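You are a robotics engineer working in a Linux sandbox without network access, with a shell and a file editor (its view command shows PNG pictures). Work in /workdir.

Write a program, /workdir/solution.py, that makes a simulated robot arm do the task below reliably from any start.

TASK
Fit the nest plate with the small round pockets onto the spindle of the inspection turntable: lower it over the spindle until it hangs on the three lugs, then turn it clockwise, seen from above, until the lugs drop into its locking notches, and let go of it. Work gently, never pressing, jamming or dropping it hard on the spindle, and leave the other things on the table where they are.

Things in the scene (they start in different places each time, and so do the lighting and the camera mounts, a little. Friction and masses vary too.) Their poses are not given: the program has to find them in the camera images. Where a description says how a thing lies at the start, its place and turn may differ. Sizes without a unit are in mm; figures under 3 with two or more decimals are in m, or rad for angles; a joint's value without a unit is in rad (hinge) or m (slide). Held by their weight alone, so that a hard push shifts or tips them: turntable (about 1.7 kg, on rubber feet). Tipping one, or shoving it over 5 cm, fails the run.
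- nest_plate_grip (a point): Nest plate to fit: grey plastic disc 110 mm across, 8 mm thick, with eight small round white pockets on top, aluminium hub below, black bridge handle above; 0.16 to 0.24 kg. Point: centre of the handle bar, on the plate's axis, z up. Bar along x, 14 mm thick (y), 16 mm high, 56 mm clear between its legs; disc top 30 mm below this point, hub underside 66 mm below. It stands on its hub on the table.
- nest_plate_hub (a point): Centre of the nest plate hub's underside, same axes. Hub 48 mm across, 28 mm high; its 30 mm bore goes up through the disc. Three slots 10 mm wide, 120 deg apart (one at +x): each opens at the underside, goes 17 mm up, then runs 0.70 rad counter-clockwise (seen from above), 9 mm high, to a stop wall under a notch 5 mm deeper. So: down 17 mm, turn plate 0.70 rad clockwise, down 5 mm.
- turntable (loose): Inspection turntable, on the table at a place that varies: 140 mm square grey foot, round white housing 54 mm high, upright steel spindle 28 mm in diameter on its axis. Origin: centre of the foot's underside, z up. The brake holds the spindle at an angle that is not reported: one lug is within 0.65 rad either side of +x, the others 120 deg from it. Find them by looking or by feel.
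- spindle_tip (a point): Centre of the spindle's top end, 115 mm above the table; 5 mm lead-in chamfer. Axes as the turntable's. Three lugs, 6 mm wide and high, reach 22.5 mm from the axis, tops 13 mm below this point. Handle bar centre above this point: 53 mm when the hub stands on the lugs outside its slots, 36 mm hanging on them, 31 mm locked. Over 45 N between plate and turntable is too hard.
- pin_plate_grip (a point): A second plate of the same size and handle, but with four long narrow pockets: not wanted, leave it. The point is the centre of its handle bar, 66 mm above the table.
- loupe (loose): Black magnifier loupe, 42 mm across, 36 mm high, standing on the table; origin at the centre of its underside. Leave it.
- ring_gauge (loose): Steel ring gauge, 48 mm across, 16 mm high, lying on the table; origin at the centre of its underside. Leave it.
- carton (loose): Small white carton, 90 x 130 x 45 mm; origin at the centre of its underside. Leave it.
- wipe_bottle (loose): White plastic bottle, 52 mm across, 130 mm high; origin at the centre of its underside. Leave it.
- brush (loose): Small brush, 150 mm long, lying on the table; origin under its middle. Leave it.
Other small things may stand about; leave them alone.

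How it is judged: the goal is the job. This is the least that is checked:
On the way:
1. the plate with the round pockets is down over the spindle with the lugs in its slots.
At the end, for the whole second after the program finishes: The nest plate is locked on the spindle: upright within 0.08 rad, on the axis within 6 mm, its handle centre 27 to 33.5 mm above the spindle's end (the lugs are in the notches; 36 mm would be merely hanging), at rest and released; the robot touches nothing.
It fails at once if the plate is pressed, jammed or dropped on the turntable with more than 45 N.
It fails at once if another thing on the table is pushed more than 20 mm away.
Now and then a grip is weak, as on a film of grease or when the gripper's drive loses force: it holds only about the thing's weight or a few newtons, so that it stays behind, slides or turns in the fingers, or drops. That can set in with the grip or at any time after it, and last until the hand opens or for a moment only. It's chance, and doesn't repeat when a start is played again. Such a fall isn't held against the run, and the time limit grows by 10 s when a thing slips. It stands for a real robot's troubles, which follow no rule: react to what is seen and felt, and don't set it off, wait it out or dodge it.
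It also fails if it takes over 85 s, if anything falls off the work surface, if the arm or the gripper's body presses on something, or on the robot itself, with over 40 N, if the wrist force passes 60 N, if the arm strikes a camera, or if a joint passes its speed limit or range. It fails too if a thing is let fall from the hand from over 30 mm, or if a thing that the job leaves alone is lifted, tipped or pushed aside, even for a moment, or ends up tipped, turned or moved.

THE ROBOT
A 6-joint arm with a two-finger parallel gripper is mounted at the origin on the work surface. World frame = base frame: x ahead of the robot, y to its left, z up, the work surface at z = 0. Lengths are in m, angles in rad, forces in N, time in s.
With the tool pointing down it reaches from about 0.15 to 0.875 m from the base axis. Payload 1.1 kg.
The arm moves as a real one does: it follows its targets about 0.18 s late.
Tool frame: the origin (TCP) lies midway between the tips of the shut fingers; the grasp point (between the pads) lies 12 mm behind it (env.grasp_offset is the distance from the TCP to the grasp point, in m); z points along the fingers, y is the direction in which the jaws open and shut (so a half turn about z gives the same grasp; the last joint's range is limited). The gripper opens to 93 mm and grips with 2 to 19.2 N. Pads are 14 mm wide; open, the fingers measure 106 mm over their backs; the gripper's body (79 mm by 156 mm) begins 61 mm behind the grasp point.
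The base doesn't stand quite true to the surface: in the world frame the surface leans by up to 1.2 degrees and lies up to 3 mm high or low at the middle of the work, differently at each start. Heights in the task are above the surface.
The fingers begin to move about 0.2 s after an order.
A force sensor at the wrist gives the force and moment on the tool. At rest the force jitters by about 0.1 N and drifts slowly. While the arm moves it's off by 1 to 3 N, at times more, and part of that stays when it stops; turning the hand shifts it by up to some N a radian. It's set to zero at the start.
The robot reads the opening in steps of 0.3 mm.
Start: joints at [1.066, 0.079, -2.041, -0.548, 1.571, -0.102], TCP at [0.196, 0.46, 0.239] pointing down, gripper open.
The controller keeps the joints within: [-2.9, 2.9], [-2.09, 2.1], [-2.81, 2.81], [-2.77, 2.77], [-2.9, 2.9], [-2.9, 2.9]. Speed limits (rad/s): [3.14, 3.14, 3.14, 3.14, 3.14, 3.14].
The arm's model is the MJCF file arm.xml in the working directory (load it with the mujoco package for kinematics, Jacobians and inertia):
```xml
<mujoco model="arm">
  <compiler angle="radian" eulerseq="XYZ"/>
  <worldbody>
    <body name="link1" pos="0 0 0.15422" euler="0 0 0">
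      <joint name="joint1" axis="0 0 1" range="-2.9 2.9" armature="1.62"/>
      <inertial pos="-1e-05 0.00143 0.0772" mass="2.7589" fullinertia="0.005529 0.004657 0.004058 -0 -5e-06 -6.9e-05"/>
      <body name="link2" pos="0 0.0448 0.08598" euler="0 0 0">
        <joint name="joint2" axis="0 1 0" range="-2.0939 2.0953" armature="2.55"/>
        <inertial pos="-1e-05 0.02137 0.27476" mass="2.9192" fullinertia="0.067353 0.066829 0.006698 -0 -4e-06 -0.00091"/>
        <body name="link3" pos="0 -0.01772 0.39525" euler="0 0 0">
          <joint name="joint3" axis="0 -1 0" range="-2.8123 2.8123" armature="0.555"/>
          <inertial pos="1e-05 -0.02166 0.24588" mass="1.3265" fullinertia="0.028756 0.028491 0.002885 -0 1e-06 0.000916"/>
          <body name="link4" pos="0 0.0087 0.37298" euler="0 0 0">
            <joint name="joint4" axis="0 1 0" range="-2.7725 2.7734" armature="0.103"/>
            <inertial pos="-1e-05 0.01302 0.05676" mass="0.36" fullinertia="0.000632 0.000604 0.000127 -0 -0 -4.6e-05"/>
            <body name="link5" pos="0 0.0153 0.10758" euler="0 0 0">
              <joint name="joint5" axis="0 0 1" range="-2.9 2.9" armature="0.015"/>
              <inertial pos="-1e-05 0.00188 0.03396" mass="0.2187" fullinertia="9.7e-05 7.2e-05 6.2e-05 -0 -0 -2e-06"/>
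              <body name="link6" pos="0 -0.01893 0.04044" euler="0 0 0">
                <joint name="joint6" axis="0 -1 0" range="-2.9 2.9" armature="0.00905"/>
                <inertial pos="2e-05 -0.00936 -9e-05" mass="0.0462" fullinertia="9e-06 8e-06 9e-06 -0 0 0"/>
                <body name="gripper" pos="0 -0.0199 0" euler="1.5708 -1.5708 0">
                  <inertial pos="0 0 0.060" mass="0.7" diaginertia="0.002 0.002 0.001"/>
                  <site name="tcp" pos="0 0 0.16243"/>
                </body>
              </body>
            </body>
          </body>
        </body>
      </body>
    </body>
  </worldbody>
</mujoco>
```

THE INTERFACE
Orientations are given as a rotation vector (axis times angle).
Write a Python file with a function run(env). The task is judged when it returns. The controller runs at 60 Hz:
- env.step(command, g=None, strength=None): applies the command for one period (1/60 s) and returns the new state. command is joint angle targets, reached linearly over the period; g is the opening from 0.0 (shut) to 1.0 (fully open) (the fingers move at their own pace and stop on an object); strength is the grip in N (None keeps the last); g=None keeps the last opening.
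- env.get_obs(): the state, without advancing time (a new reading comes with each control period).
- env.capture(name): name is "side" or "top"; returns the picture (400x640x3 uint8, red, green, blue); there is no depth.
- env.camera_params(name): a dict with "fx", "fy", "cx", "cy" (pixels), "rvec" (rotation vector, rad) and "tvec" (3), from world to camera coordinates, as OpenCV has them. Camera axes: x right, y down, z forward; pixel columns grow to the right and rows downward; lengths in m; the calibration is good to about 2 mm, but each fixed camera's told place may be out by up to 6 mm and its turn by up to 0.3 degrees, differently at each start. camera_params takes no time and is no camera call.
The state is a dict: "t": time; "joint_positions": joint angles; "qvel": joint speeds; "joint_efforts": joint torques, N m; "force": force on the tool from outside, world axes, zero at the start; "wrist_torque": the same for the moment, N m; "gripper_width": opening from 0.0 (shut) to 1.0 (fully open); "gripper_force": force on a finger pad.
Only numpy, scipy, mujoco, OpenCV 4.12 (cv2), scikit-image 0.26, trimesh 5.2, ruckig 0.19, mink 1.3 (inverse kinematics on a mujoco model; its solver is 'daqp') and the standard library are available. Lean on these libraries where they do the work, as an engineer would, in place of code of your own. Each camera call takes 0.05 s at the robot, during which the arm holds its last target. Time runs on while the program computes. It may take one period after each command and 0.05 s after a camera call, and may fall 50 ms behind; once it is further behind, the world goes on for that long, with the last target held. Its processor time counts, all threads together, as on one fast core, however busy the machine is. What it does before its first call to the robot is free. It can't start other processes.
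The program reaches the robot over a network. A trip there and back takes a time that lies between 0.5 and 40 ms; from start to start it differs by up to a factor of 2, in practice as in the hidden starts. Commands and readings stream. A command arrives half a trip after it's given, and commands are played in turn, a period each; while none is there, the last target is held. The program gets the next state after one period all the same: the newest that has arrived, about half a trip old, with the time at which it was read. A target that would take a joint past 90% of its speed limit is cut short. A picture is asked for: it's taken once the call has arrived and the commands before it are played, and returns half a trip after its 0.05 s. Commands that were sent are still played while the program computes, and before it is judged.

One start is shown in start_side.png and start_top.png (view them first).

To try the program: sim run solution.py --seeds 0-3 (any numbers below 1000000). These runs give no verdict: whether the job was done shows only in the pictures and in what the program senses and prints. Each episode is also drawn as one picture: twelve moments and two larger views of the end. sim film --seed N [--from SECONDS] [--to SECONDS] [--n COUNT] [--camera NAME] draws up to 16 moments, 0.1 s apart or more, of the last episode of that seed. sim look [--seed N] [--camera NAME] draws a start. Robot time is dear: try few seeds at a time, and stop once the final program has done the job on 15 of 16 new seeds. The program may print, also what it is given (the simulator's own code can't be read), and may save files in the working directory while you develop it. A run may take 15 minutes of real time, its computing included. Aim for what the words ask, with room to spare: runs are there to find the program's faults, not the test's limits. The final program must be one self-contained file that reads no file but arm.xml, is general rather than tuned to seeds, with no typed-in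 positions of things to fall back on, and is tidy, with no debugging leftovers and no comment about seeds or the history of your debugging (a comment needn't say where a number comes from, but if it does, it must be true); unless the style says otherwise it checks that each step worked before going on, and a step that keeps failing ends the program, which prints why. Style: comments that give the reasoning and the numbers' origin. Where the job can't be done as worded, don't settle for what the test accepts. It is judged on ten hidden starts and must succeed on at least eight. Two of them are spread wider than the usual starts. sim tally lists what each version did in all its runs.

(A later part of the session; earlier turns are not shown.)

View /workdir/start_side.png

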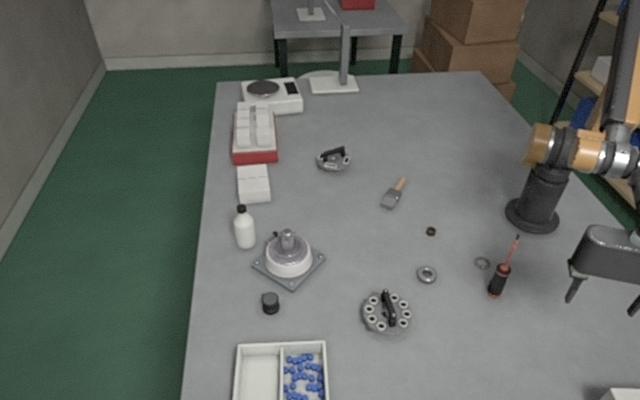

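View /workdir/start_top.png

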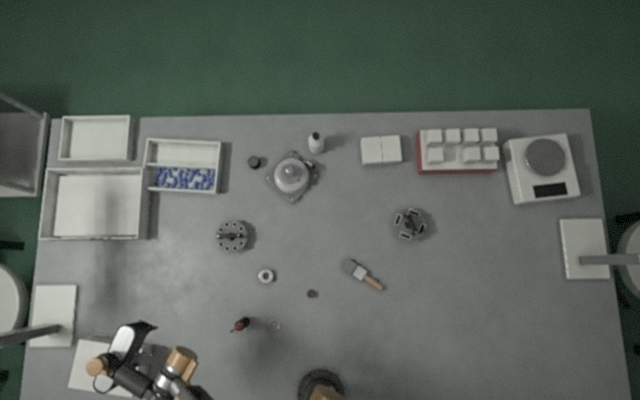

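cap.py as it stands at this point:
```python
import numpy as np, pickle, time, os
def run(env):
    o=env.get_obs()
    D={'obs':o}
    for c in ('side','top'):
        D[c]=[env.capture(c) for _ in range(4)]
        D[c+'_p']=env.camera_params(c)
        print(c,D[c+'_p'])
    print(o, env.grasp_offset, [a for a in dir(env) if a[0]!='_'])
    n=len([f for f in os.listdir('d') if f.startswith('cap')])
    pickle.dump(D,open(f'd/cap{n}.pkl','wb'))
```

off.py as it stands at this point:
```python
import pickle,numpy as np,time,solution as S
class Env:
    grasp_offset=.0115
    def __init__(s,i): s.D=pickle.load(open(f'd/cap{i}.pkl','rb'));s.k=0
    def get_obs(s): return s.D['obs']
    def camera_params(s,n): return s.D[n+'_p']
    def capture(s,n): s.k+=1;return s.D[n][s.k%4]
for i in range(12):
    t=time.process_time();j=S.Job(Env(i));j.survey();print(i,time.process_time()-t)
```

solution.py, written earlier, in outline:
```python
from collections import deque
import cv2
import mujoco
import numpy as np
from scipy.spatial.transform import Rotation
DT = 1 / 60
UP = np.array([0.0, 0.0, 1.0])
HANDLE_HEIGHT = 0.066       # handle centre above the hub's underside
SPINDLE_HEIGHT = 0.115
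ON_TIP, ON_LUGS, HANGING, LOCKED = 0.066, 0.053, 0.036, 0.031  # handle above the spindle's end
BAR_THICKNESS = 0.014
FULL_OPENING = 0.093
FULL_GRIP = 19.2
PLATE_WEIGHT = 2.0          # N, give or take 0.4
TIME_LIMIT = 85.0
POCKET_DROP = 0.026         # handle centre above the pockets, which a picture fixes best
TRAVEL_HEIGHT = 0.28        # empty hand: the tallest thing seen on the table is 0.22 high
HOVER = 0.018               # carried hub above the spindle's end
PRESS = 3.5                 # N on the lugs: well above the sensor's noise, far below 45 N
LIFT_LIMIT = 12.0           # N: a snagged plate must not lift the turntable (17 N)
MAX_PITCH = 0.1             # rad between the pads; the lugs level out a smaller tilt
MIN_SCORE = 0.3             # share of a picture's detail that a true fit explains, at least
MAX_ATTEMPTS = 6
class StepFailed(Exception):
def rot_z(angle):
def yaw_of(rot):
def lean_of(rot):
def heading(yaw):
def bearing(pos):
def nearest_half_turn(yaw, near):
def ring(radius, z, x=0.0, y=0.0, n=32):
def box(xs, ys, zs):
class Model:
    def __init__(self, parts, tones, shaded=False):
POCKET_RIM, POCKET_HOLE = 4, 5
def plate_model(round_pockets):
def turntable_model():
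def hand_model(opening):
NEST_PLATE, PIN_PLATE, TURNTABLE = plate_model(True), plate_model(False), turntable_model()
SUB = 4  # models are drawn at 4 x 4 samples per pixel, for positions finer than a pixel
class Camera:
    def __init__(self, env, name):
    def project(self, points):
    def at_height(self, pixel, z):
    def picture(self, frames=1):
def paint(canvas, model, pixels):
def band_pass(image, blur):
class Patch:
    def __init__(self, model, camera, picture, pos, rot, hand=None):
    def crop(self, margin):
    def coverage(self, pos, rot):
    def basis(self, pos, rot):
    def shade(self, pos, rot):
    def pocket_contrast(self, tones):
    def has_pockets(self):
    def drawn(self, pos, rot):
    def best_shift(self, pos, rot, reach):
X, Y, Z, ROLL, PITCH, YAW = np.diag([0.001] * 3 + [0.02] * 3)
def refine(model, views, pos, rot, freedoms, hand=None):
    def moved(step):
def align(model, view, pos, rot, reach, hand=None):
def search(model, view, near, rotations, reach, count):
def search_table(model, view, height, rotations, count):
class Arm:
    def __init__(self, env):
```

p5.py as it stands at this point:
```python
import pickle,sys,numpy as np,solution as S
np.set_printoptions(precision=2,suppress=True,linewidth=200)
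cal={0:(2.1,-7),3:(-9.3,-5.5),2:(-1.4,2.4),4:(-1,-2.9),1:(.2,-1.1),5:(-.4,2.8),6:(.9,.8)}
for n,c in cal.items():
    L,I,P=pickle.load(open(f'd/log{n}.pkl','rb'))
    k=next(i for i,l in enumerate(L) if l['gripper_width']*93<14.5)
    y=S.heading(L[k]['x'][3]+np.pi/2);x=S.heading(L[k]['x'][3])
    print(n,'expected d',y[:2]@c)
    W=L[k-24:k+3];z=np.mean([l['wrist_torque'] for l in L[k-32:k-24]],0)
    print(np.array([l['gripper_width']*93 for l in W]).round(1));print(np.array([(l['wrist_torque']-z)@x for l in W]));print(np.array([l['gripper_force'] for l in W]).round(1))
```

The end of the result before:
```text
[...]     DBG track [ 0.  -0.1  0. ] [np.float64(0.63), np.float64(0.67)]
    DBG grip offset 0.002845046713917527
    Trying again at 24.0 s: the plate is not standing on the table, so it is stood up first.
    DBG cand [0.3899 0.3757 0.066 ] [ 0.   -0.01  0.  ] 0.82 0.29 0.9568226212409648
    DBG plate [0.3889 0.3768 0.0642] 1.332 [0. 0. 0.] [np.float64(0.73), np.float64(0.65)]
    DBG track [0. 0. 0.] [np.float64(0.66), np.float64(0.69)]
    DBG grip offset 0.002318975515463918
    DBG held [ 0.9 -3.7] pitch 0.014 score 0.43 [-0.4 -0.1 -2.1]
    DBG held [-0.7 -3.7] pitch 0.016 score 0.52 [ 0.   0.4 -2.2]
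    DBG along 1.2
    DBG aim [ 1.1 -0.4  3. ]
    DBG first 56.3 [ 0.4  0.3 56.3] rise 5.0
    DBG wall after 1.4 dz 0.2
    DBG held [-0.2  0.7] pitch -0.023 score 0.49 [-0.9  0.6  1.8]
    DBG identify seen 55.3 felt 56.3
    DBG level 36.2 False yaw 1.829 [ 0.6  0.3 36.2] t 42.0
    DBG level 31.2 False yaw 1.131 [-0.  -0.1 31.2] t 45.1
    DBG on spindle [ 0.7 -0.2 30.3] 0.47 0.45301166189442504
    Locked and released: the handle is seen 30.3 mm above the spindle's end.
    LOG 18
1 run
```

```bash
cd /workdir; cat > p8.py <<'E'
import pickle,numpy as np,cv2,solution as S
def crop(n,cam,t,p,h=30):
    L,I,P=pickle.load(open(f'd/log{n}.pkl','rb'))
    class E:
        def camera_params(s,n):return P[n]
    c=S.Camera(E(),cam);T=lambda k:L[k-1]['t'] if k else 0
    _,k,im=min((i for i in I if i[0]==cam),key=lambda i:abs(T(i[1])-t))
    x=cv2.resize(cv2.getRectSubPix(im,(2*h,2*h),tuple(c.project(np.array(p)).round()+.5)),(380,380),interpolation=cv2.INTER_CUBIC);cv2.putText(x,'%d %s %.1f'%(n,cam,T(k)),(5,20),0,.7,(255,0,0),2);return x
A=[.474,.417,.04];B=[.545,.395,.04];C=[.61,-.002,.13]
r=[[crop(15,'top',0,A),crop(15,'side',0,A,40),crop(14,'top',0,B),crop(14,'side',0,B,40),crop(14,'side',35,B,40)],
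[crop(14,'side',24,C),crop(14,'side',28,C),crop(14,'side',46,[.61,0,.17]),crop(14,'side',68.5,C),crop(14,'top',71,C)],
[crop(18,'top',12,[.408,.162,.05]),crop(18,'side',12,[.408,.162,.05],40),crop(17,'top',0,[.47,-.395,.04]),crop(14,'side',64,C),crop(14,'side',0,[.61,0,.05],40)]]
cv2.imwrite('d/z.png',np.vstack([np.hstack(x) for x in r])[...,::-1])
E
python p8.py
```

View /workdir/d/z.png

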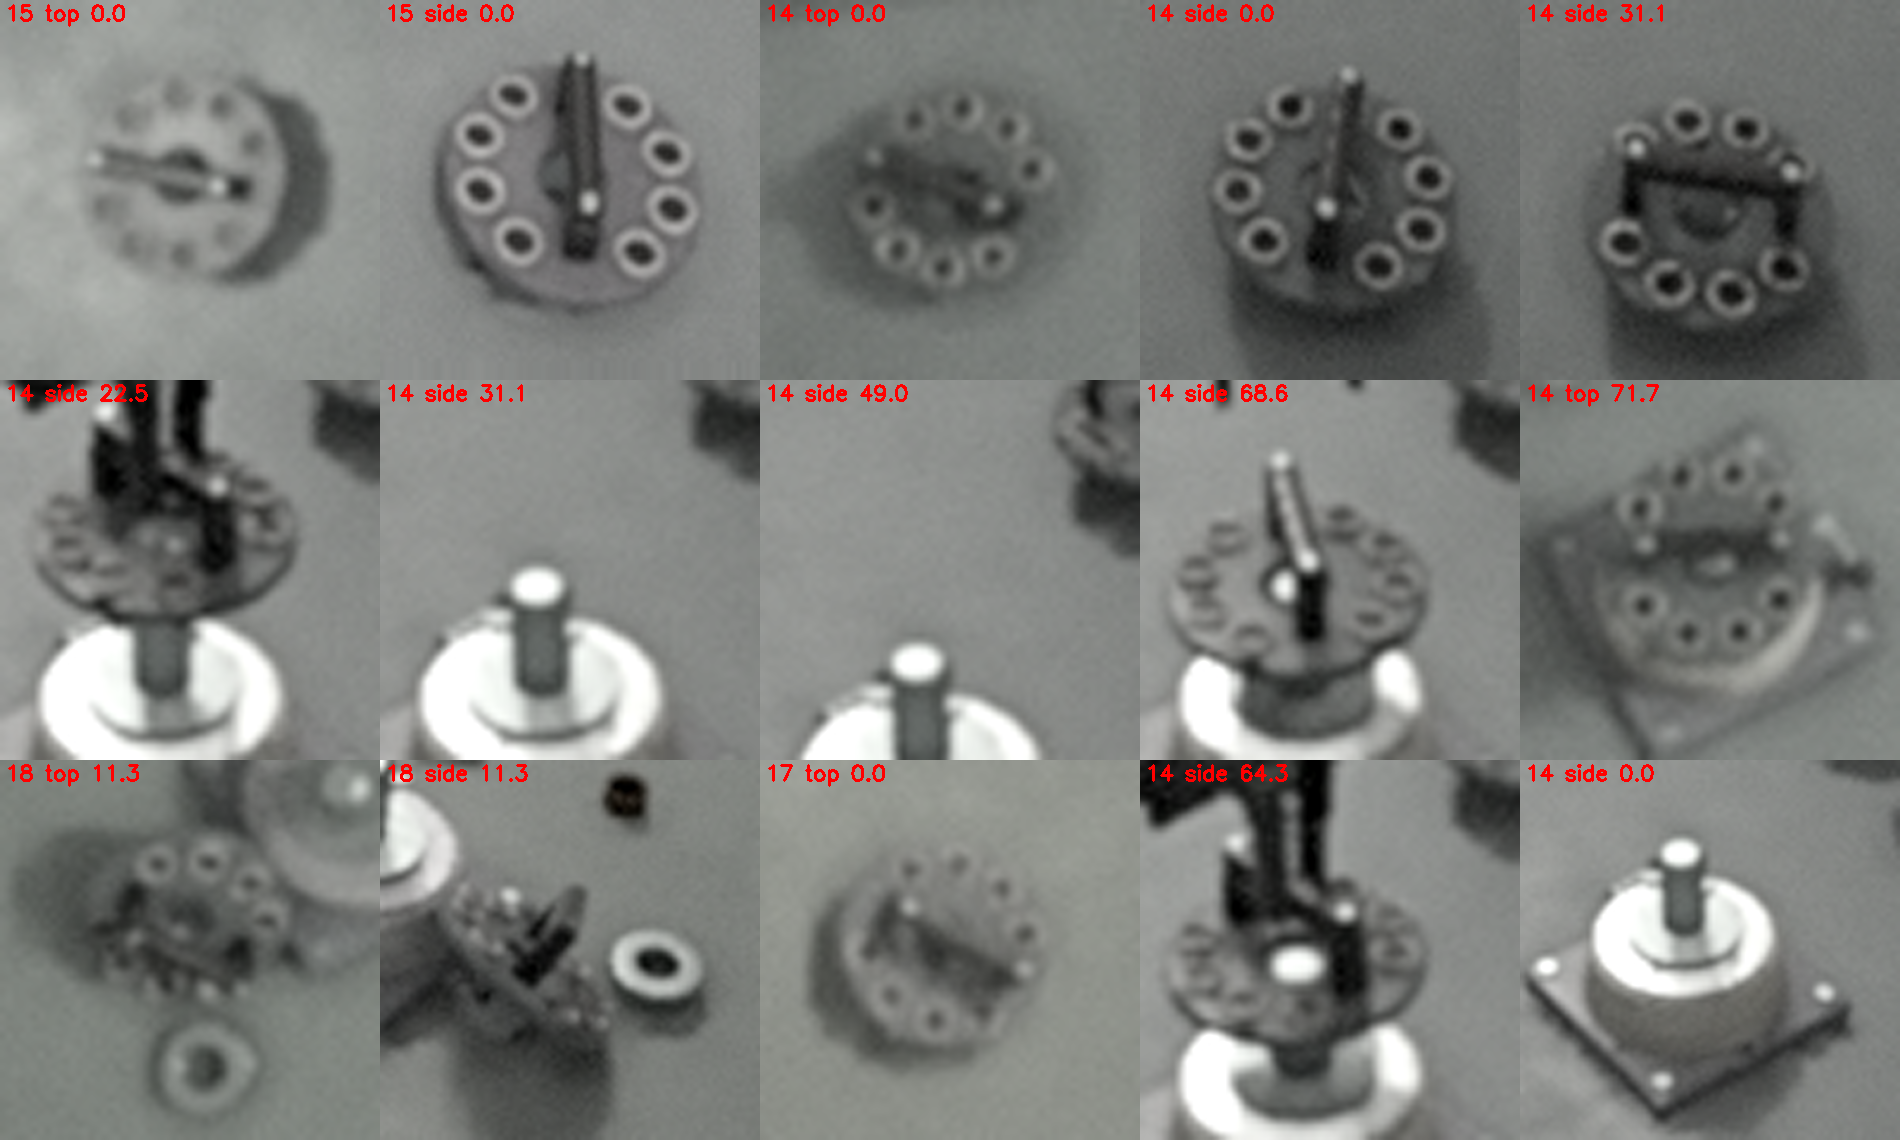

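```bash
cd /workdir; cat > cap.py <<'E'
import numpy as np, pickle
def run(env):
    D={'obs':env.get_obs()}
    for c in ('side','top'):
        D[c]=[env.capture(c) for _ in range(2)]*2
        D[c+'_p']=env.camera_params(c)
    pickle.dump(D,open('d/new%06d.pkl'%int(abs(D['top_p']['tvec'][1])*1e6%1e6),'wb'))
E
sim run cap.py --seeds 12-43 | grep -c ran; i=12; for f in d/new*.pkl; do mv $f d/cap$i.pkl; i=$((i+1)); done; echo $i
python - <<'E'
import pickle,numpy as np
np.set_printoptions(linewidth=220,suppress=True)
for n,t in((14,6.2),(16,37.5)):
    L,I,P=pickle.load(open(f'd/log{n}.pkl','rb'))
    W=[l for l in L if t-2<l['t']<t-.8][::3]
    print(np.round([l['gripper_width']*93 for l in W],1));print(np.round([l['gripper_force'] for l in W],1),[l['tag'][0] for l in W])
L,I,P=pickle.load(open(f'd/log18.pkl','rb'))
v=np.array([l['qvel'] for l in L]);k=abs(v).max(1).argmax();print(L[k]['t'],L[k]['tag'],v[k])
E
sed -i 's/range(12)/range(44)/; s/j.survey();print.*/print(i)\n    try:j.survey()\n    except S.StepFailed as e:print("FAIL",e)/' off.py; OMP_NUM_THREADS=1 python off.py | sed 's/np.float64//g;s/array//g' | grep -v ttc | awk '/^[0-9]+$/{printf "\n"}{printf "%s | ",$0}' | sed 's/DBG//g;s/\[0. 0. 0.\]//g' | tail -32 | cut -c1-260
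```

```text
32
44
[51.4 48.1 44.8 41.2 37.9 34.3 30.7 27.4 23.7 20.1 16.8 13.8 13.8 13.8 13.8 13.8 13.8 13.8 13.8 13.8 13.8 15.  24.  36.1]
[ 0.   0.   0.   0.   0.   0.   0.   0.   0.   0.   0.4 19.2 19.2 19.2 19.2 11.3  8.8  8.6  8.6  8.5  8.5  0.   0.   0. ] ['g', 'g', 'g', 'g', 'g', 'g', 'g', 'g', 'g', 'g', 'g', 'g', 'g', 'g', 'g', 'g', 'g', 'r', 'r', 'r', 'r', 'r', 'r', 'r']
[53.5 50.5 46.9 43.6 40.  36.7 33.1 29.8 26.2 22.5 19.2 15.6 13.8 13.8 13.8 13.8 13.8 13.8 13.8 13.8 13.8 13.8 17.1 28. ]
[ 0.   0.   0.   0.   0.   0.   0.   0.   0.   0.   0.   0.  19.2 19.2 19.2 15.6 10.1  9.6  9.5  9.5  9.5  9.5  0.   0. ] ['g', 'g', 'g', 'g', 'g', 'g', 'g', 'g', 'g', 'g', 'g', 'g', 'g', 'g', 'g', 'g', 'g', 'g', 'r', 'r', 'r', 'r', 'r', 'r']
15.0667 grip [ 0.05910228  1.9202001  -0.08096924 -2.82440754 -0.1304423  -0.00017444]
12 |  tt [ 0.5413 -0.0589  0.    ] [ 0.0006  0.0044 -0.    ] 0.62 0.59 |  cand [ 0.5396 -0.4071  0.066 ]  0.65 0.41 0.5966978825462168 |  plate [ 0.539  -0.4063  0.0679] 1.067  [(0.63), (0.53)] | 
13 |  tt [0.5155 0.1053 0.    ] [ 0.003  -0.0076  0.    ] 0.77 0.65 |  cand [0.4498 0.3701 0.066 ]  0.55 0.46 0.17010292445264114 |  cand [ 0.4814 -0.2779  0.066 ]  0.19 0.56 0.15321410836264993 |  cand [ 0.5057 -0.3412  0.066 ]  0.14 0.15 -0.01210266819058734
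14 |  tt [ 0.4548 -0.0841  0.    ] [0.0005 0.0063 0.    ] 0.56 0.65 |  cand [0.5129 0.3733 0.066 ]  0.72 0.28 0.6981227844452251 |  plate [0.5118 0.3723 0.0696] 0.925  [(0.7), (0.66)] | 
15 |  tt [0.6099 0.0799 0.    ] [ 0.0048 -0.0045  0.    ] 0.66 0.58 |  cand [0.5424 0.2703 0.066 ]  0.67 0.31 0.8262321140512161 |  plate [0.5438 0.2701 0.0652] 1.22  [(0.61), (0.72)] | 
16 |  tt [0.4787 0.1245 0.    ] [ 0.003  -0.0109  0.    ] 0.7 0.5 |  cand [ 0.62   -0.2759  0.066 ]  0.69 0.37 0.7423357742133272 |  plate [ 0.6177 -0.2728  0.0803] 2.842  [(0.69), (0.64)] | 
17 |  tt [ 0.4592 -0.0784  0.    ] [-0.0013  0.0045  0.    ] 0.62 0.68 |  cand [0.5401 0.3546 0.066 ]  0.67 0.31 0.9371228692374515 |  plate [0.54   0.3537 0.0686] 0.337  [(0.66), (0.75)] | 
18 |  tt [ 0.4589 -0.1056  0.    ] [-0.0067  0.0054  0.    ] 0.59 0.63 |  cand [ 0.5437 -0.4403  0.066 ]  0.65 0.5 0.5347232095208401 |  plate [ 0.5432 -0.4387  0.07  ] 1.259  [(0.66), (0.53)] | 
19 |  tt [ 0.5172 -0.0388  0.    ] [-0.0011  0.     -0.    ] 0.78 0.56 |  cand [ 0.5867 -0.2524  0.066 ]  0.7 0.46 0.7554368008722492 |  plate [ 0.5867 -0.252   0.0687] 1.505  [(0.7), (0.46)] | 
20 |  tt [0.6455 0.0844 0.    ] [-0.0111  0.0046 -0.    ] 0.65 0.61 |  cand [0.4542 0.2525 0.066 ]  0.81 0.44 0.8298692672561916 |  plate [0.4556 0.2518 0.0671] 0.115  [(0.74), (0.69)] | 
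21 |  tt [0.5883 0.1504 0.    ] [-0.0028  0.001   0.    ] 0.73 0.65 |  cand [ 0.4706 -0.3948  0.066 ]  0.58 0.43 0.5205241491449196 |  cand [ 0.5396 -0.4341  0.066 ]  0.13 0.02 0.04696096377242195 |  cand [0.4611 0.3018 0.066 ]  0.12 0.43 0.38994904549859943 |
22 |  tt [ 0.5673 -0.0606  0.    ] [0.0126 0.004  0.    ] 0.67 0.65 |  cand [ 0.4412 -0.3882  0.066 ]  0.61 0.23 0.7754583023746927 |  plate [ 0.4413 -0.3894  0.0622] 1.808  [(0.62), (0.55)] | 
23 |  tt [ 0.6012 -0.1048  0.    ] [0.0013 0.0018 0.    ] 0.76 0.51 |  cand [ 0.5932 -0.3504  0.066 ]  0.55 0.27 0.6328775629608209 |  cand [ 0.5448 -0.3972  0.066 ]  0.15 0.12 0.09678299561406728 |  cand [ 0.6177 -0.4121  0.066 ]  0.11 0.11 0.0224839315940650
24 |  tt [0.4678 0.0057 0.    ] [ 0.0041 -0.0119  0.    ] 0.66 0.61 |  cand [ 0.4043 -0.3866  0.066 ]  0.72 0.22 0.7263444873328991 |  plate [ 0.4044 -0.3889  0.0582] 0.765  [(0.72), (0.52)] | 
25 |  tt [ 0.6004 -0.0867  0.    ] [0.0063 0.0017 0.    ] 0.63 0.61 |  cand [0.388  0.2552 0.066 ]  0.78 0.31 0.9396670919099559 |  plate [0.3881 0.2561 0.061 ] 0.936  [(0.78), (0.62)] | 
26 |  tt [0.5094 0.0389 0.    ] [-0.0002 -0.0023  0.    ] 0.69 0.65 |  cand [ 0.5878 -0.4074  0.066 ]  0.8 0.42 0.8708811162675599 |  plate [ 0.5868 -0.4054  0.0725] 0.872  [(0.8), (0.68)] | 
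27 |  tt [0.5108 0.0297 0.    ] [-0.0024 -0.0018  0.    ] 0.7 0.56 |  cand [ 0.5591 -0.3181  0.066 ]  0.71 0.34 0.8460247697689537 |  plate [ 0.5592 -0.3175  0.0683] 1.144  [(0.7), (0.53)] | 
28 |  tt [0.6841 0.11   0.    ] [ 0.0065 -0.0169  0.    ] 0.75 0.7 |  cand [0.5666 0.3243 0.066 ]  0.69 0.61 0.46117740602490853 |  plate [0.5657 0.3244 0.0666] 1.254  [(0.68), (0.88)] | 
29 |  tt [ 0.4815 -0.059   0.    ] [0.0006 0.0006 0.    ] 0.69 0.57 |  cand [0.3973 0.3964 0.066 ]  0.76 0.3 0.9598393762425356 |  plate [0.3988 0.3944 0.0708] 2.654  [(0.68), (0.8)] | 
30 |  tt [0.4234 0.4125 0.    ] [ 0.0021 -0.0044  0.    ] 0.21 0.09 | FAIL the turntable was not found | 
31 |  tt [ 0.6201 -0.0049  0.    ] [ 0.0022 -0.0052  0.    ] 0.66 0.72 |  cand [0.5445 0.3913 0.066 ]  0.68 0.24 0.8269980053613617 |  plate [0.541  0.3937 0.062 ] 1.193  [(0.21), (0.75)] | 
32 |  tt [0.4955 0.1155 0.    ] [-0.0034  0.0089 -0.    ] 0.72 0.65 |  cand [ 0.3976 -0.2693  0.066 ]  0.61 0.27 0.6476391581125087 |  plate [ 0.3971 -0.2685  0.0682] 1.173  [(0.61), (0.54)] | 
33 |  tt [0.6267 0.0803 0.    ] [-0.0086 -0.0043  0.    ] 0.61 0.52 |  cand [0.4737 0.4172 0.066 ]  0.78 0.66 0.1292827104583938 |  cand [0.228  0.3103 0.066 ]  0.02 0.02 -0.007288693762808343 |  cand [ 0.499  -0.2423  0.066 ]  0.14 0.12 0.17992566761950848 | 
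34 |  tt [ 0.6134 -0.0397  0.    ] [-0.0012  0.0053  0.    ] 0.74 0.61 |  cand [ 0.535  -0.3014  0.066 ]  0.82 0.35 0.9215607461864866 |  plate [ 0.5348 -0.3014  0.0657] 0.769  [(0.82), (0.51)] | 
35 |  tt [ 0.5888 -0.0227  0.    ] [0.0083 0.0031 0.    ] 0.72 0.7 |  cand [0.4655 0.3028 0.066 ]  0.57 0.36 0.6086731094053254 |  cand [0.4516 0.3827 0.066 ]  0.08 0.0 0.0361758106614798 |  cand [0.4398 0.2337 0.066 ]  0.06 0.24 0.04502606614625726 |  plate [
36 |  tt [0.507  0.0738 0.    ] [ 0.0091 -0.      0.    ] 0.61 0.67 |  cand [ 0.4156 -0.4025  0.066 ]  0.77 0.57 0.5723503623270279 |  plate [ 0.4158 -0.4001  0.0739] 2.779  [(0.77), (0.79)] | 
37 |  tt [0.6078 0.1222 0.    ] [-0.0015  0.0032 -0.    ] 0.73 0.57 |  cand [0.4638 0.1812 0.066 ]  0.7 0.16 0.761522988694143 |  plate [0.4636 0.1806 0.0699] 1.117  [(0.7), (0.69)] | 
38 |  tt [0.4844 0.0747 0.    ] [ 0.0066 -0.0045  0.    ] 0.67 0.69 |  cand [0.385  0.3728 0.066 ]  0.75 0.27 0.9167958874373394 |  plate [0.3838 0.3737 0.0641] 2.568  [(0.69), (0.66)] | 
39 |  tt [0.5    0.1342 0.    ] [ 0.0024 -0.0064  0.    ] 0.72 0.67 |  cand [0.3637 0.3396 0.066 ]  0.71 0.21 0.8418066639399469 |  plate [0.3638 0.3395 0.0665] 0.303  [(0.71), (0.74)] | 
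40 |  tt [0.6345 0.055  0.    ] [0.0003 0.003  0.    ] 0.71 0.59 |  cand [0.3635 0.2762 0.066 ]  0.59 0.34 0.7534675579732828 |  cand [0.4285 0.329  0.066 ]  0.04 0.02 0.017350379117598732 |  cand [0.3266 0.3259 0.066 ]  0.09 0.1 0.009698116830959504 |  plate 
41 |  tt [0.6735 0.0604 0.    ] [ 0.0005 -0.0055 -0.    ] 0.75 0.59 |  cand [ 0.5387 -0.3514  0.066 ]  0.69 0.38 0.767624974319351 |  plate [ 0.5383 -0.3514  0.0655] 1.736  [(0.67), (0.42)] | 
42 |  tt [ 0.6169 -0.0556  0.    ] [-0.0118 -0.0061  0.    ] 0.69 0.6 |  cand [0.618  0.1731 0.066 ]  0.73 0.29 0.9509852404103495 |  plate [0.6169 0.1726 0.07  ] 2.711  [(0.72), (0.65)] | 
43 |  tt [ 0.6607 -0.0872  0.    ] [-0.0096 -0.0003 -0.    ] 0.64 0.64 |  cand [ 0.5707 -0.2814  0.066 ]  0.57 0.2 0.687119638545349 |  cand [ 0.6369 -0.2376  0.066 ]  0.1 0.03 0.049992754127803664 |  cand [ 0.6037 -0.3339  0.066 ]  0.08 0.11 -0.00733734001554
```

```bash
cd /workdir; python - <<'E'
import pickle,cv2,numpy as np
r=[]
for i in (30,13):
    D=pickle.load(open(f'd/cap{i}.pkl','rb'))
    r.append(np.hstack([cv2.resize(x,None,fx=2.3,fy=2.3,interpolation=cv2.INTER_CUBIC) for x in(D['top'][0][100:330,140:520],D['side'][0][140:370,160:540])]))
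cv2.imwrite('d/z.png',np.vstack(r)[...,::-1])
E
```

View /workdir/d/z.png

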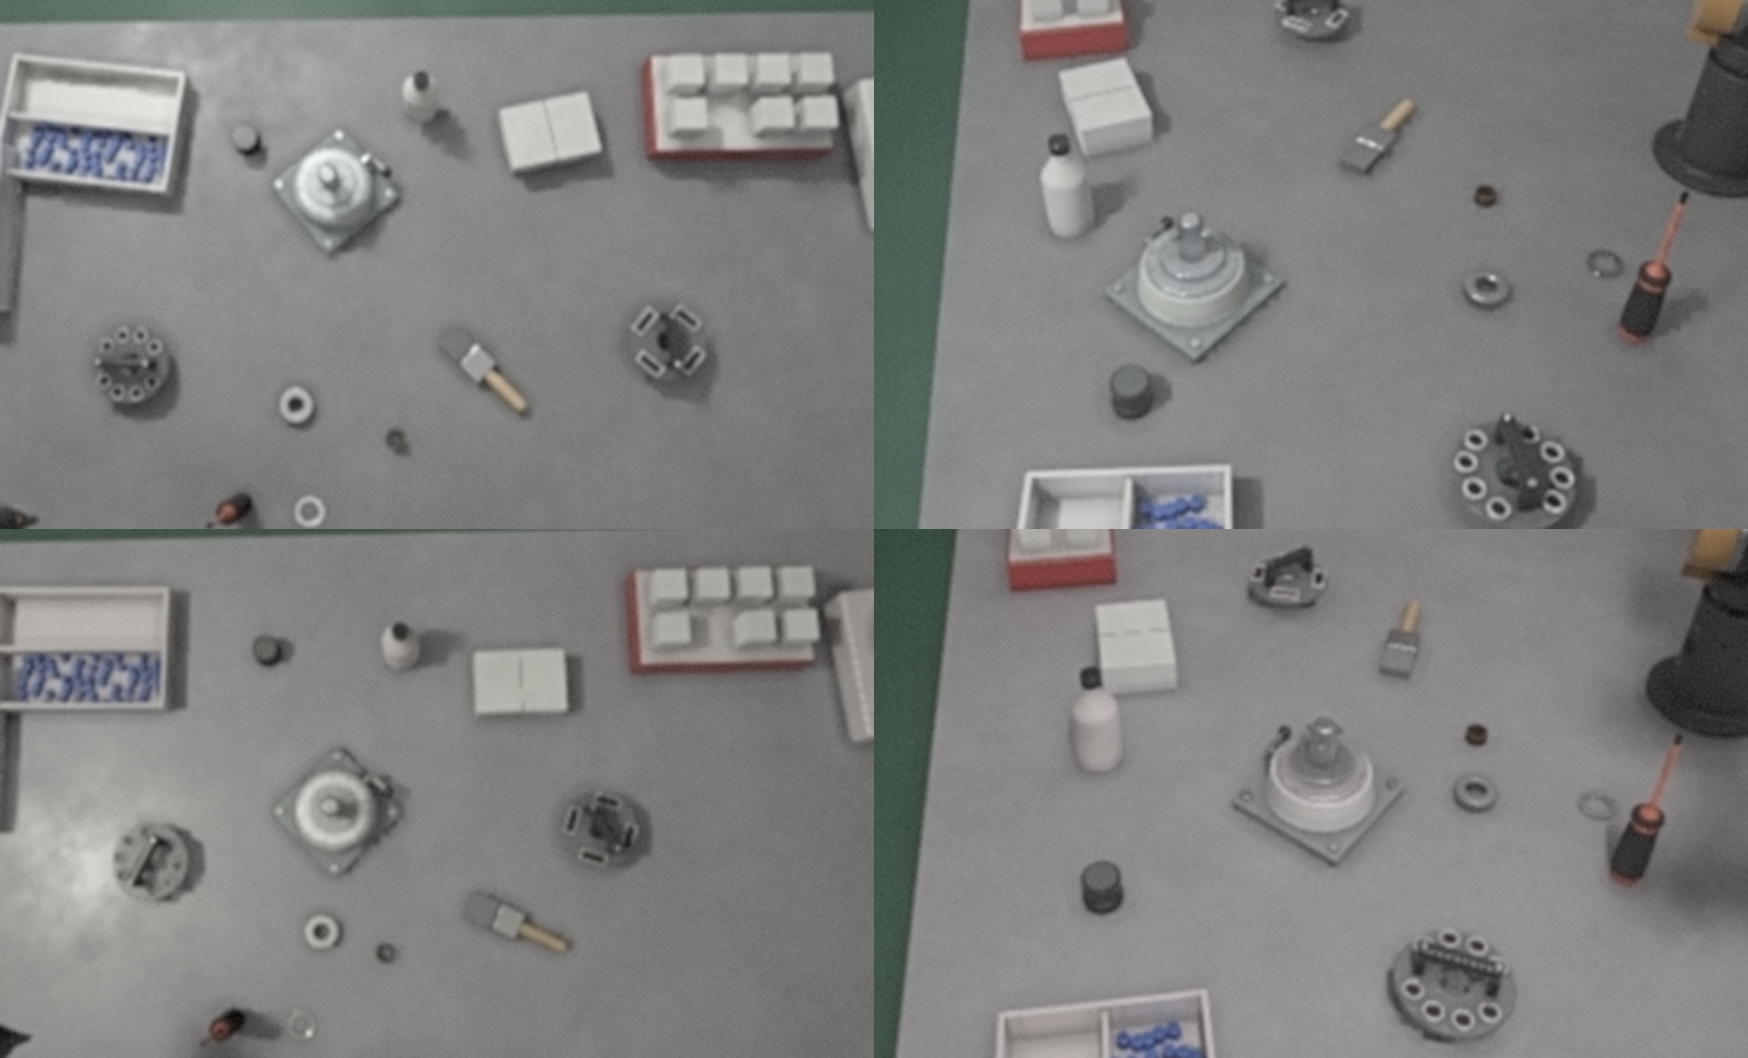

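```bash
cd /workdir; cat > g2.py <<'E'
import pickle,numpy as np,solution as S,io,contextlib,glob
from solution import *
class Env:
    grasp_offset=.0115
    def __init__(s,i): s.D=pickle.load(open(f'd/cap{i}.pkl','rb'));s.k=0
    def get_obs(s): return s.D['obs']
    def camera_params(s,n): return s.D[n+'_p']
    def capture(s,n): s.k+=1;return s.D[n][s.k%4]
S.Patch.has_pockets=lambda s:True
V=[]
for i in range(44):
    j=Job(Env(i))
    try:
        with contextlib.redirect_stdout(io.StringIO()): p,R=j.survey()
    except StepFailed: continue
    for c in(j.side,j.top): V.append([(c,c.picture(2)),p,R])
L,I,P=pickle.load(open('d/log14.pkl','rb'))
class E2:
    def camera_params(s,n):return P[n]
c=Camera(E2(),'side');im=[x for x in I if x[0]=='side' and x[1] and abs(L[x[1]-1]['t']-68.6)<.5][0][2].mean(2).astype(np.float32)
k=min(L,key=lambda l:abs(l['t']-67))['x'];p,_=align(NEST_PLATE,(c,im),k[:3],rot_z(k[3]),6)
V+=[[(c,im),p,rot_z(k[3])] for _ in range(6)]
def mk(g):
    parts=[(np.vstack([ring(g['D'],-38),ring(g['D'],-30)]),1),(ring(g['D'],-30),2),(ring(15,-30),3)]
    for a in np.radians([36,72,108,144,216,252,288,324]):
        x,y=g['R']*np.cos(a),g['R']*np.sin(a);z=-30+g['h']
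        parts+=[(np.vstack([ring(g['ro'],-30,x,y,16),ring(g['ro'],z,x,y,16)]),9),(ring(g['ro'],z,x,y,16),4),(ring(g['ri'],z,x,y,16),10),(ring(g['rb'],-30+g['hb'],x,y,16),5)]
    w=g['bw'];lw=g['lw'];L=g['L']
    parts+=[(box((28*s,g['L2']*s),(-lw,lw),(-30,0)),6) for s in(1,-1)]
    parts+=[(np.vstack([box((-L,L),(-w,w),(-g['bz'],g['bz'])),box((-L,L),(-g['tw'],g['tw']),(-8,8))]),6),(box((-L,L),(-g['tw'],g['tw']),(8,)),7)]
    parts+=[(ring(3,g['sz'],33*s,0,8),8) for s in(1,-1)]
    return Model(parts,[0]*11)
g=dict(D=55.,R=42.,ro=9.,ri=6.,rb=5.3,h=4.,hb=3.,bw=6.5,bz=5.,tw=4.5,lw=6.5,L=37.,L2=37.5,sz=8.3);keys=list(g)
for it in range(9):
    m=mk(g);H=np.eye(len(keys));b=np.zeros(len(keys));sc=[];ms=[[mk({**g,k:g[k]+s*.6}) for s in(1,-1)] for k in keys]
    for v in V:
        v[1],v[2],(P_,)=refine(m,[v[0]],v[1],v[2],[X,Y,YAW]);p,R=v[1:];P_.shade(p,R);sc.append(P_.score);w=P_.weight
        Jp=np.stack([(P_.drawn(p+d[:3],R@rot_z(d[5]))-P_.drawn(p-d[:3],R@rot_z(-d[5])))*w for d in(X,Y,YAW)],1);J=[]
        for a,bb in ms:
            P_.model=a;x=P_.drawn(p,R);P_.model=bb;J.append((x-P_.drawn(p,R))/1.2*w)
        J=np.stack(J,1);J-=Jp@np.linalg.lstsq(Jp,J,rcond=None)[0];H+=J.T@J;b+=J.T@(P_.residual*w)
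    for k,x in zip(keys,np.clip(np.linalg.solve(H,b)*1.6,-1,1)):g[k]+=x
    print(np.mean(sc[:-6:2]).round(3),np.mean(sc[1:-6:2]).round(3),round(sc[-1],2),np.min(sc).round(2),{k:round(float(x),1) for k,x in g.items()},flush=True)
E
OMP_NUM_THREADS=1 python g2.py
```

```text
0.682 0.683 0.45 0.45 {'D': 56.0, 'R': 42.0, 'ro': 9.1, 'ri': 6.0, 'rb': 5.2, 'h': 4.4, 'hb': 3.3, 'bw': 6.0, 'bz': 5.5, 'tw': 4.5, 'lw': 6.3, 'L': 36.9, 'L2': 37.5, 'sz': 8.6}
0.69 0.685 0.42 0.42 {'D': 56.6, 'R': 42.0, 'ro': 9.2, 'ri': 6.0, 'rb': 5.1, 'h': 4.8, 'hb': 3.7, 'bw': 6.1, 'bz': 5.0, 'tw': 4.5, 'lw': 6.2, 'L': 36.8, 'L2': 37.3, 'sz': 8.8}
0.695 0.684 0.41 0.41 {'D': 56.8, 'R': 42.0, 'ro': 9.3, 'ri': 6.0, 'rb': 5.1, 'h': 5.3, 'hb': 4.1, 'bw': 6.1, 'bz': 5.0, 'tw': 4.5, 'lw': 6.1, 'L': 36.5, 'L2': 37.3, 'sz': 9.0}
0.698 0.683 0.4 0.4 {'D': 57.0, 'R': 41.9, 'ro': 9.4, 'ri': 6.0, 'rb': 5.0, 'h': 5.6, 'hb': 4.4, 'bw': 6.0, 'bz': 5.2, 'tw': 4.5, 'lw': 6.1, 'L': 36.5, 'L2': 37.2, 'sz': 9.2}
0.7 0.683 0.4 0.4 {'D': 57.1, 'R': 41.9, 'ro': 9.5, 'ri': 6.0, 'rb': 4.9, 'h': 5.8, 'hb': 4.6, 'bw': 5.8, 'bz': 6.0, 'tw': 4.5, 'lw': 6.1, 'L': 36.6, 'L2': 37.2, 'sz': 9.3}
0.699 0.684 0.4 0.4 {'D': 57.2, 'R': 41.9, 'ro': 9.5, 'ri': 6.1, 'rb': 4.9, 'h': 5.9, 'hb': 4.8, 'bw': 5.8, 'bz': 6.3, 'tw': 4.5, 'lw': 6.0, 'L': 36.8, 'L2': 37.2, 'sz': 9.4}
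0.7 0.684 0.4 0.4 {'D': 57.2, 'R': 41.9, 'ro': 9.6, 'ri': 6.1, 'rb': 4.8, 'h': 6.1, 'hb': 4.9, 'bw': 5.9, 'bz': 6.0, 'tw': 4.5, 'lw': 6.0, 'L': 36.8, 'L2': 37.2, 'sz': 9.5}
0.7 0.685 0.39 0.39 {'D': 57.2, 'R': 41.9, 'ro': 9.6, 'ri': 6.1, 'rb': 4.8, 'h': 6.1, 'hb': 4.9, 'bw': 5.9, 'bz': 6.0, 'tw': 4.5, 'lw': 6.0, 'L': 36.9, 'L2': 37.1, 'sz': 9.5}
0.7 0.685 0.4 0.4 {'D': 57.3, 'R': 41.9, 'ro': 9.6, 'ri': 6.1, 'rb': 4.7, 'h': 6.1, 'hb': 5.0, 'bw': 5.9, 'bz': 5.6, 'tw': 4.5, 'lw': 6.0, 'L': 36.8, 'L2': 37.1, 'sz': 9.5}
```

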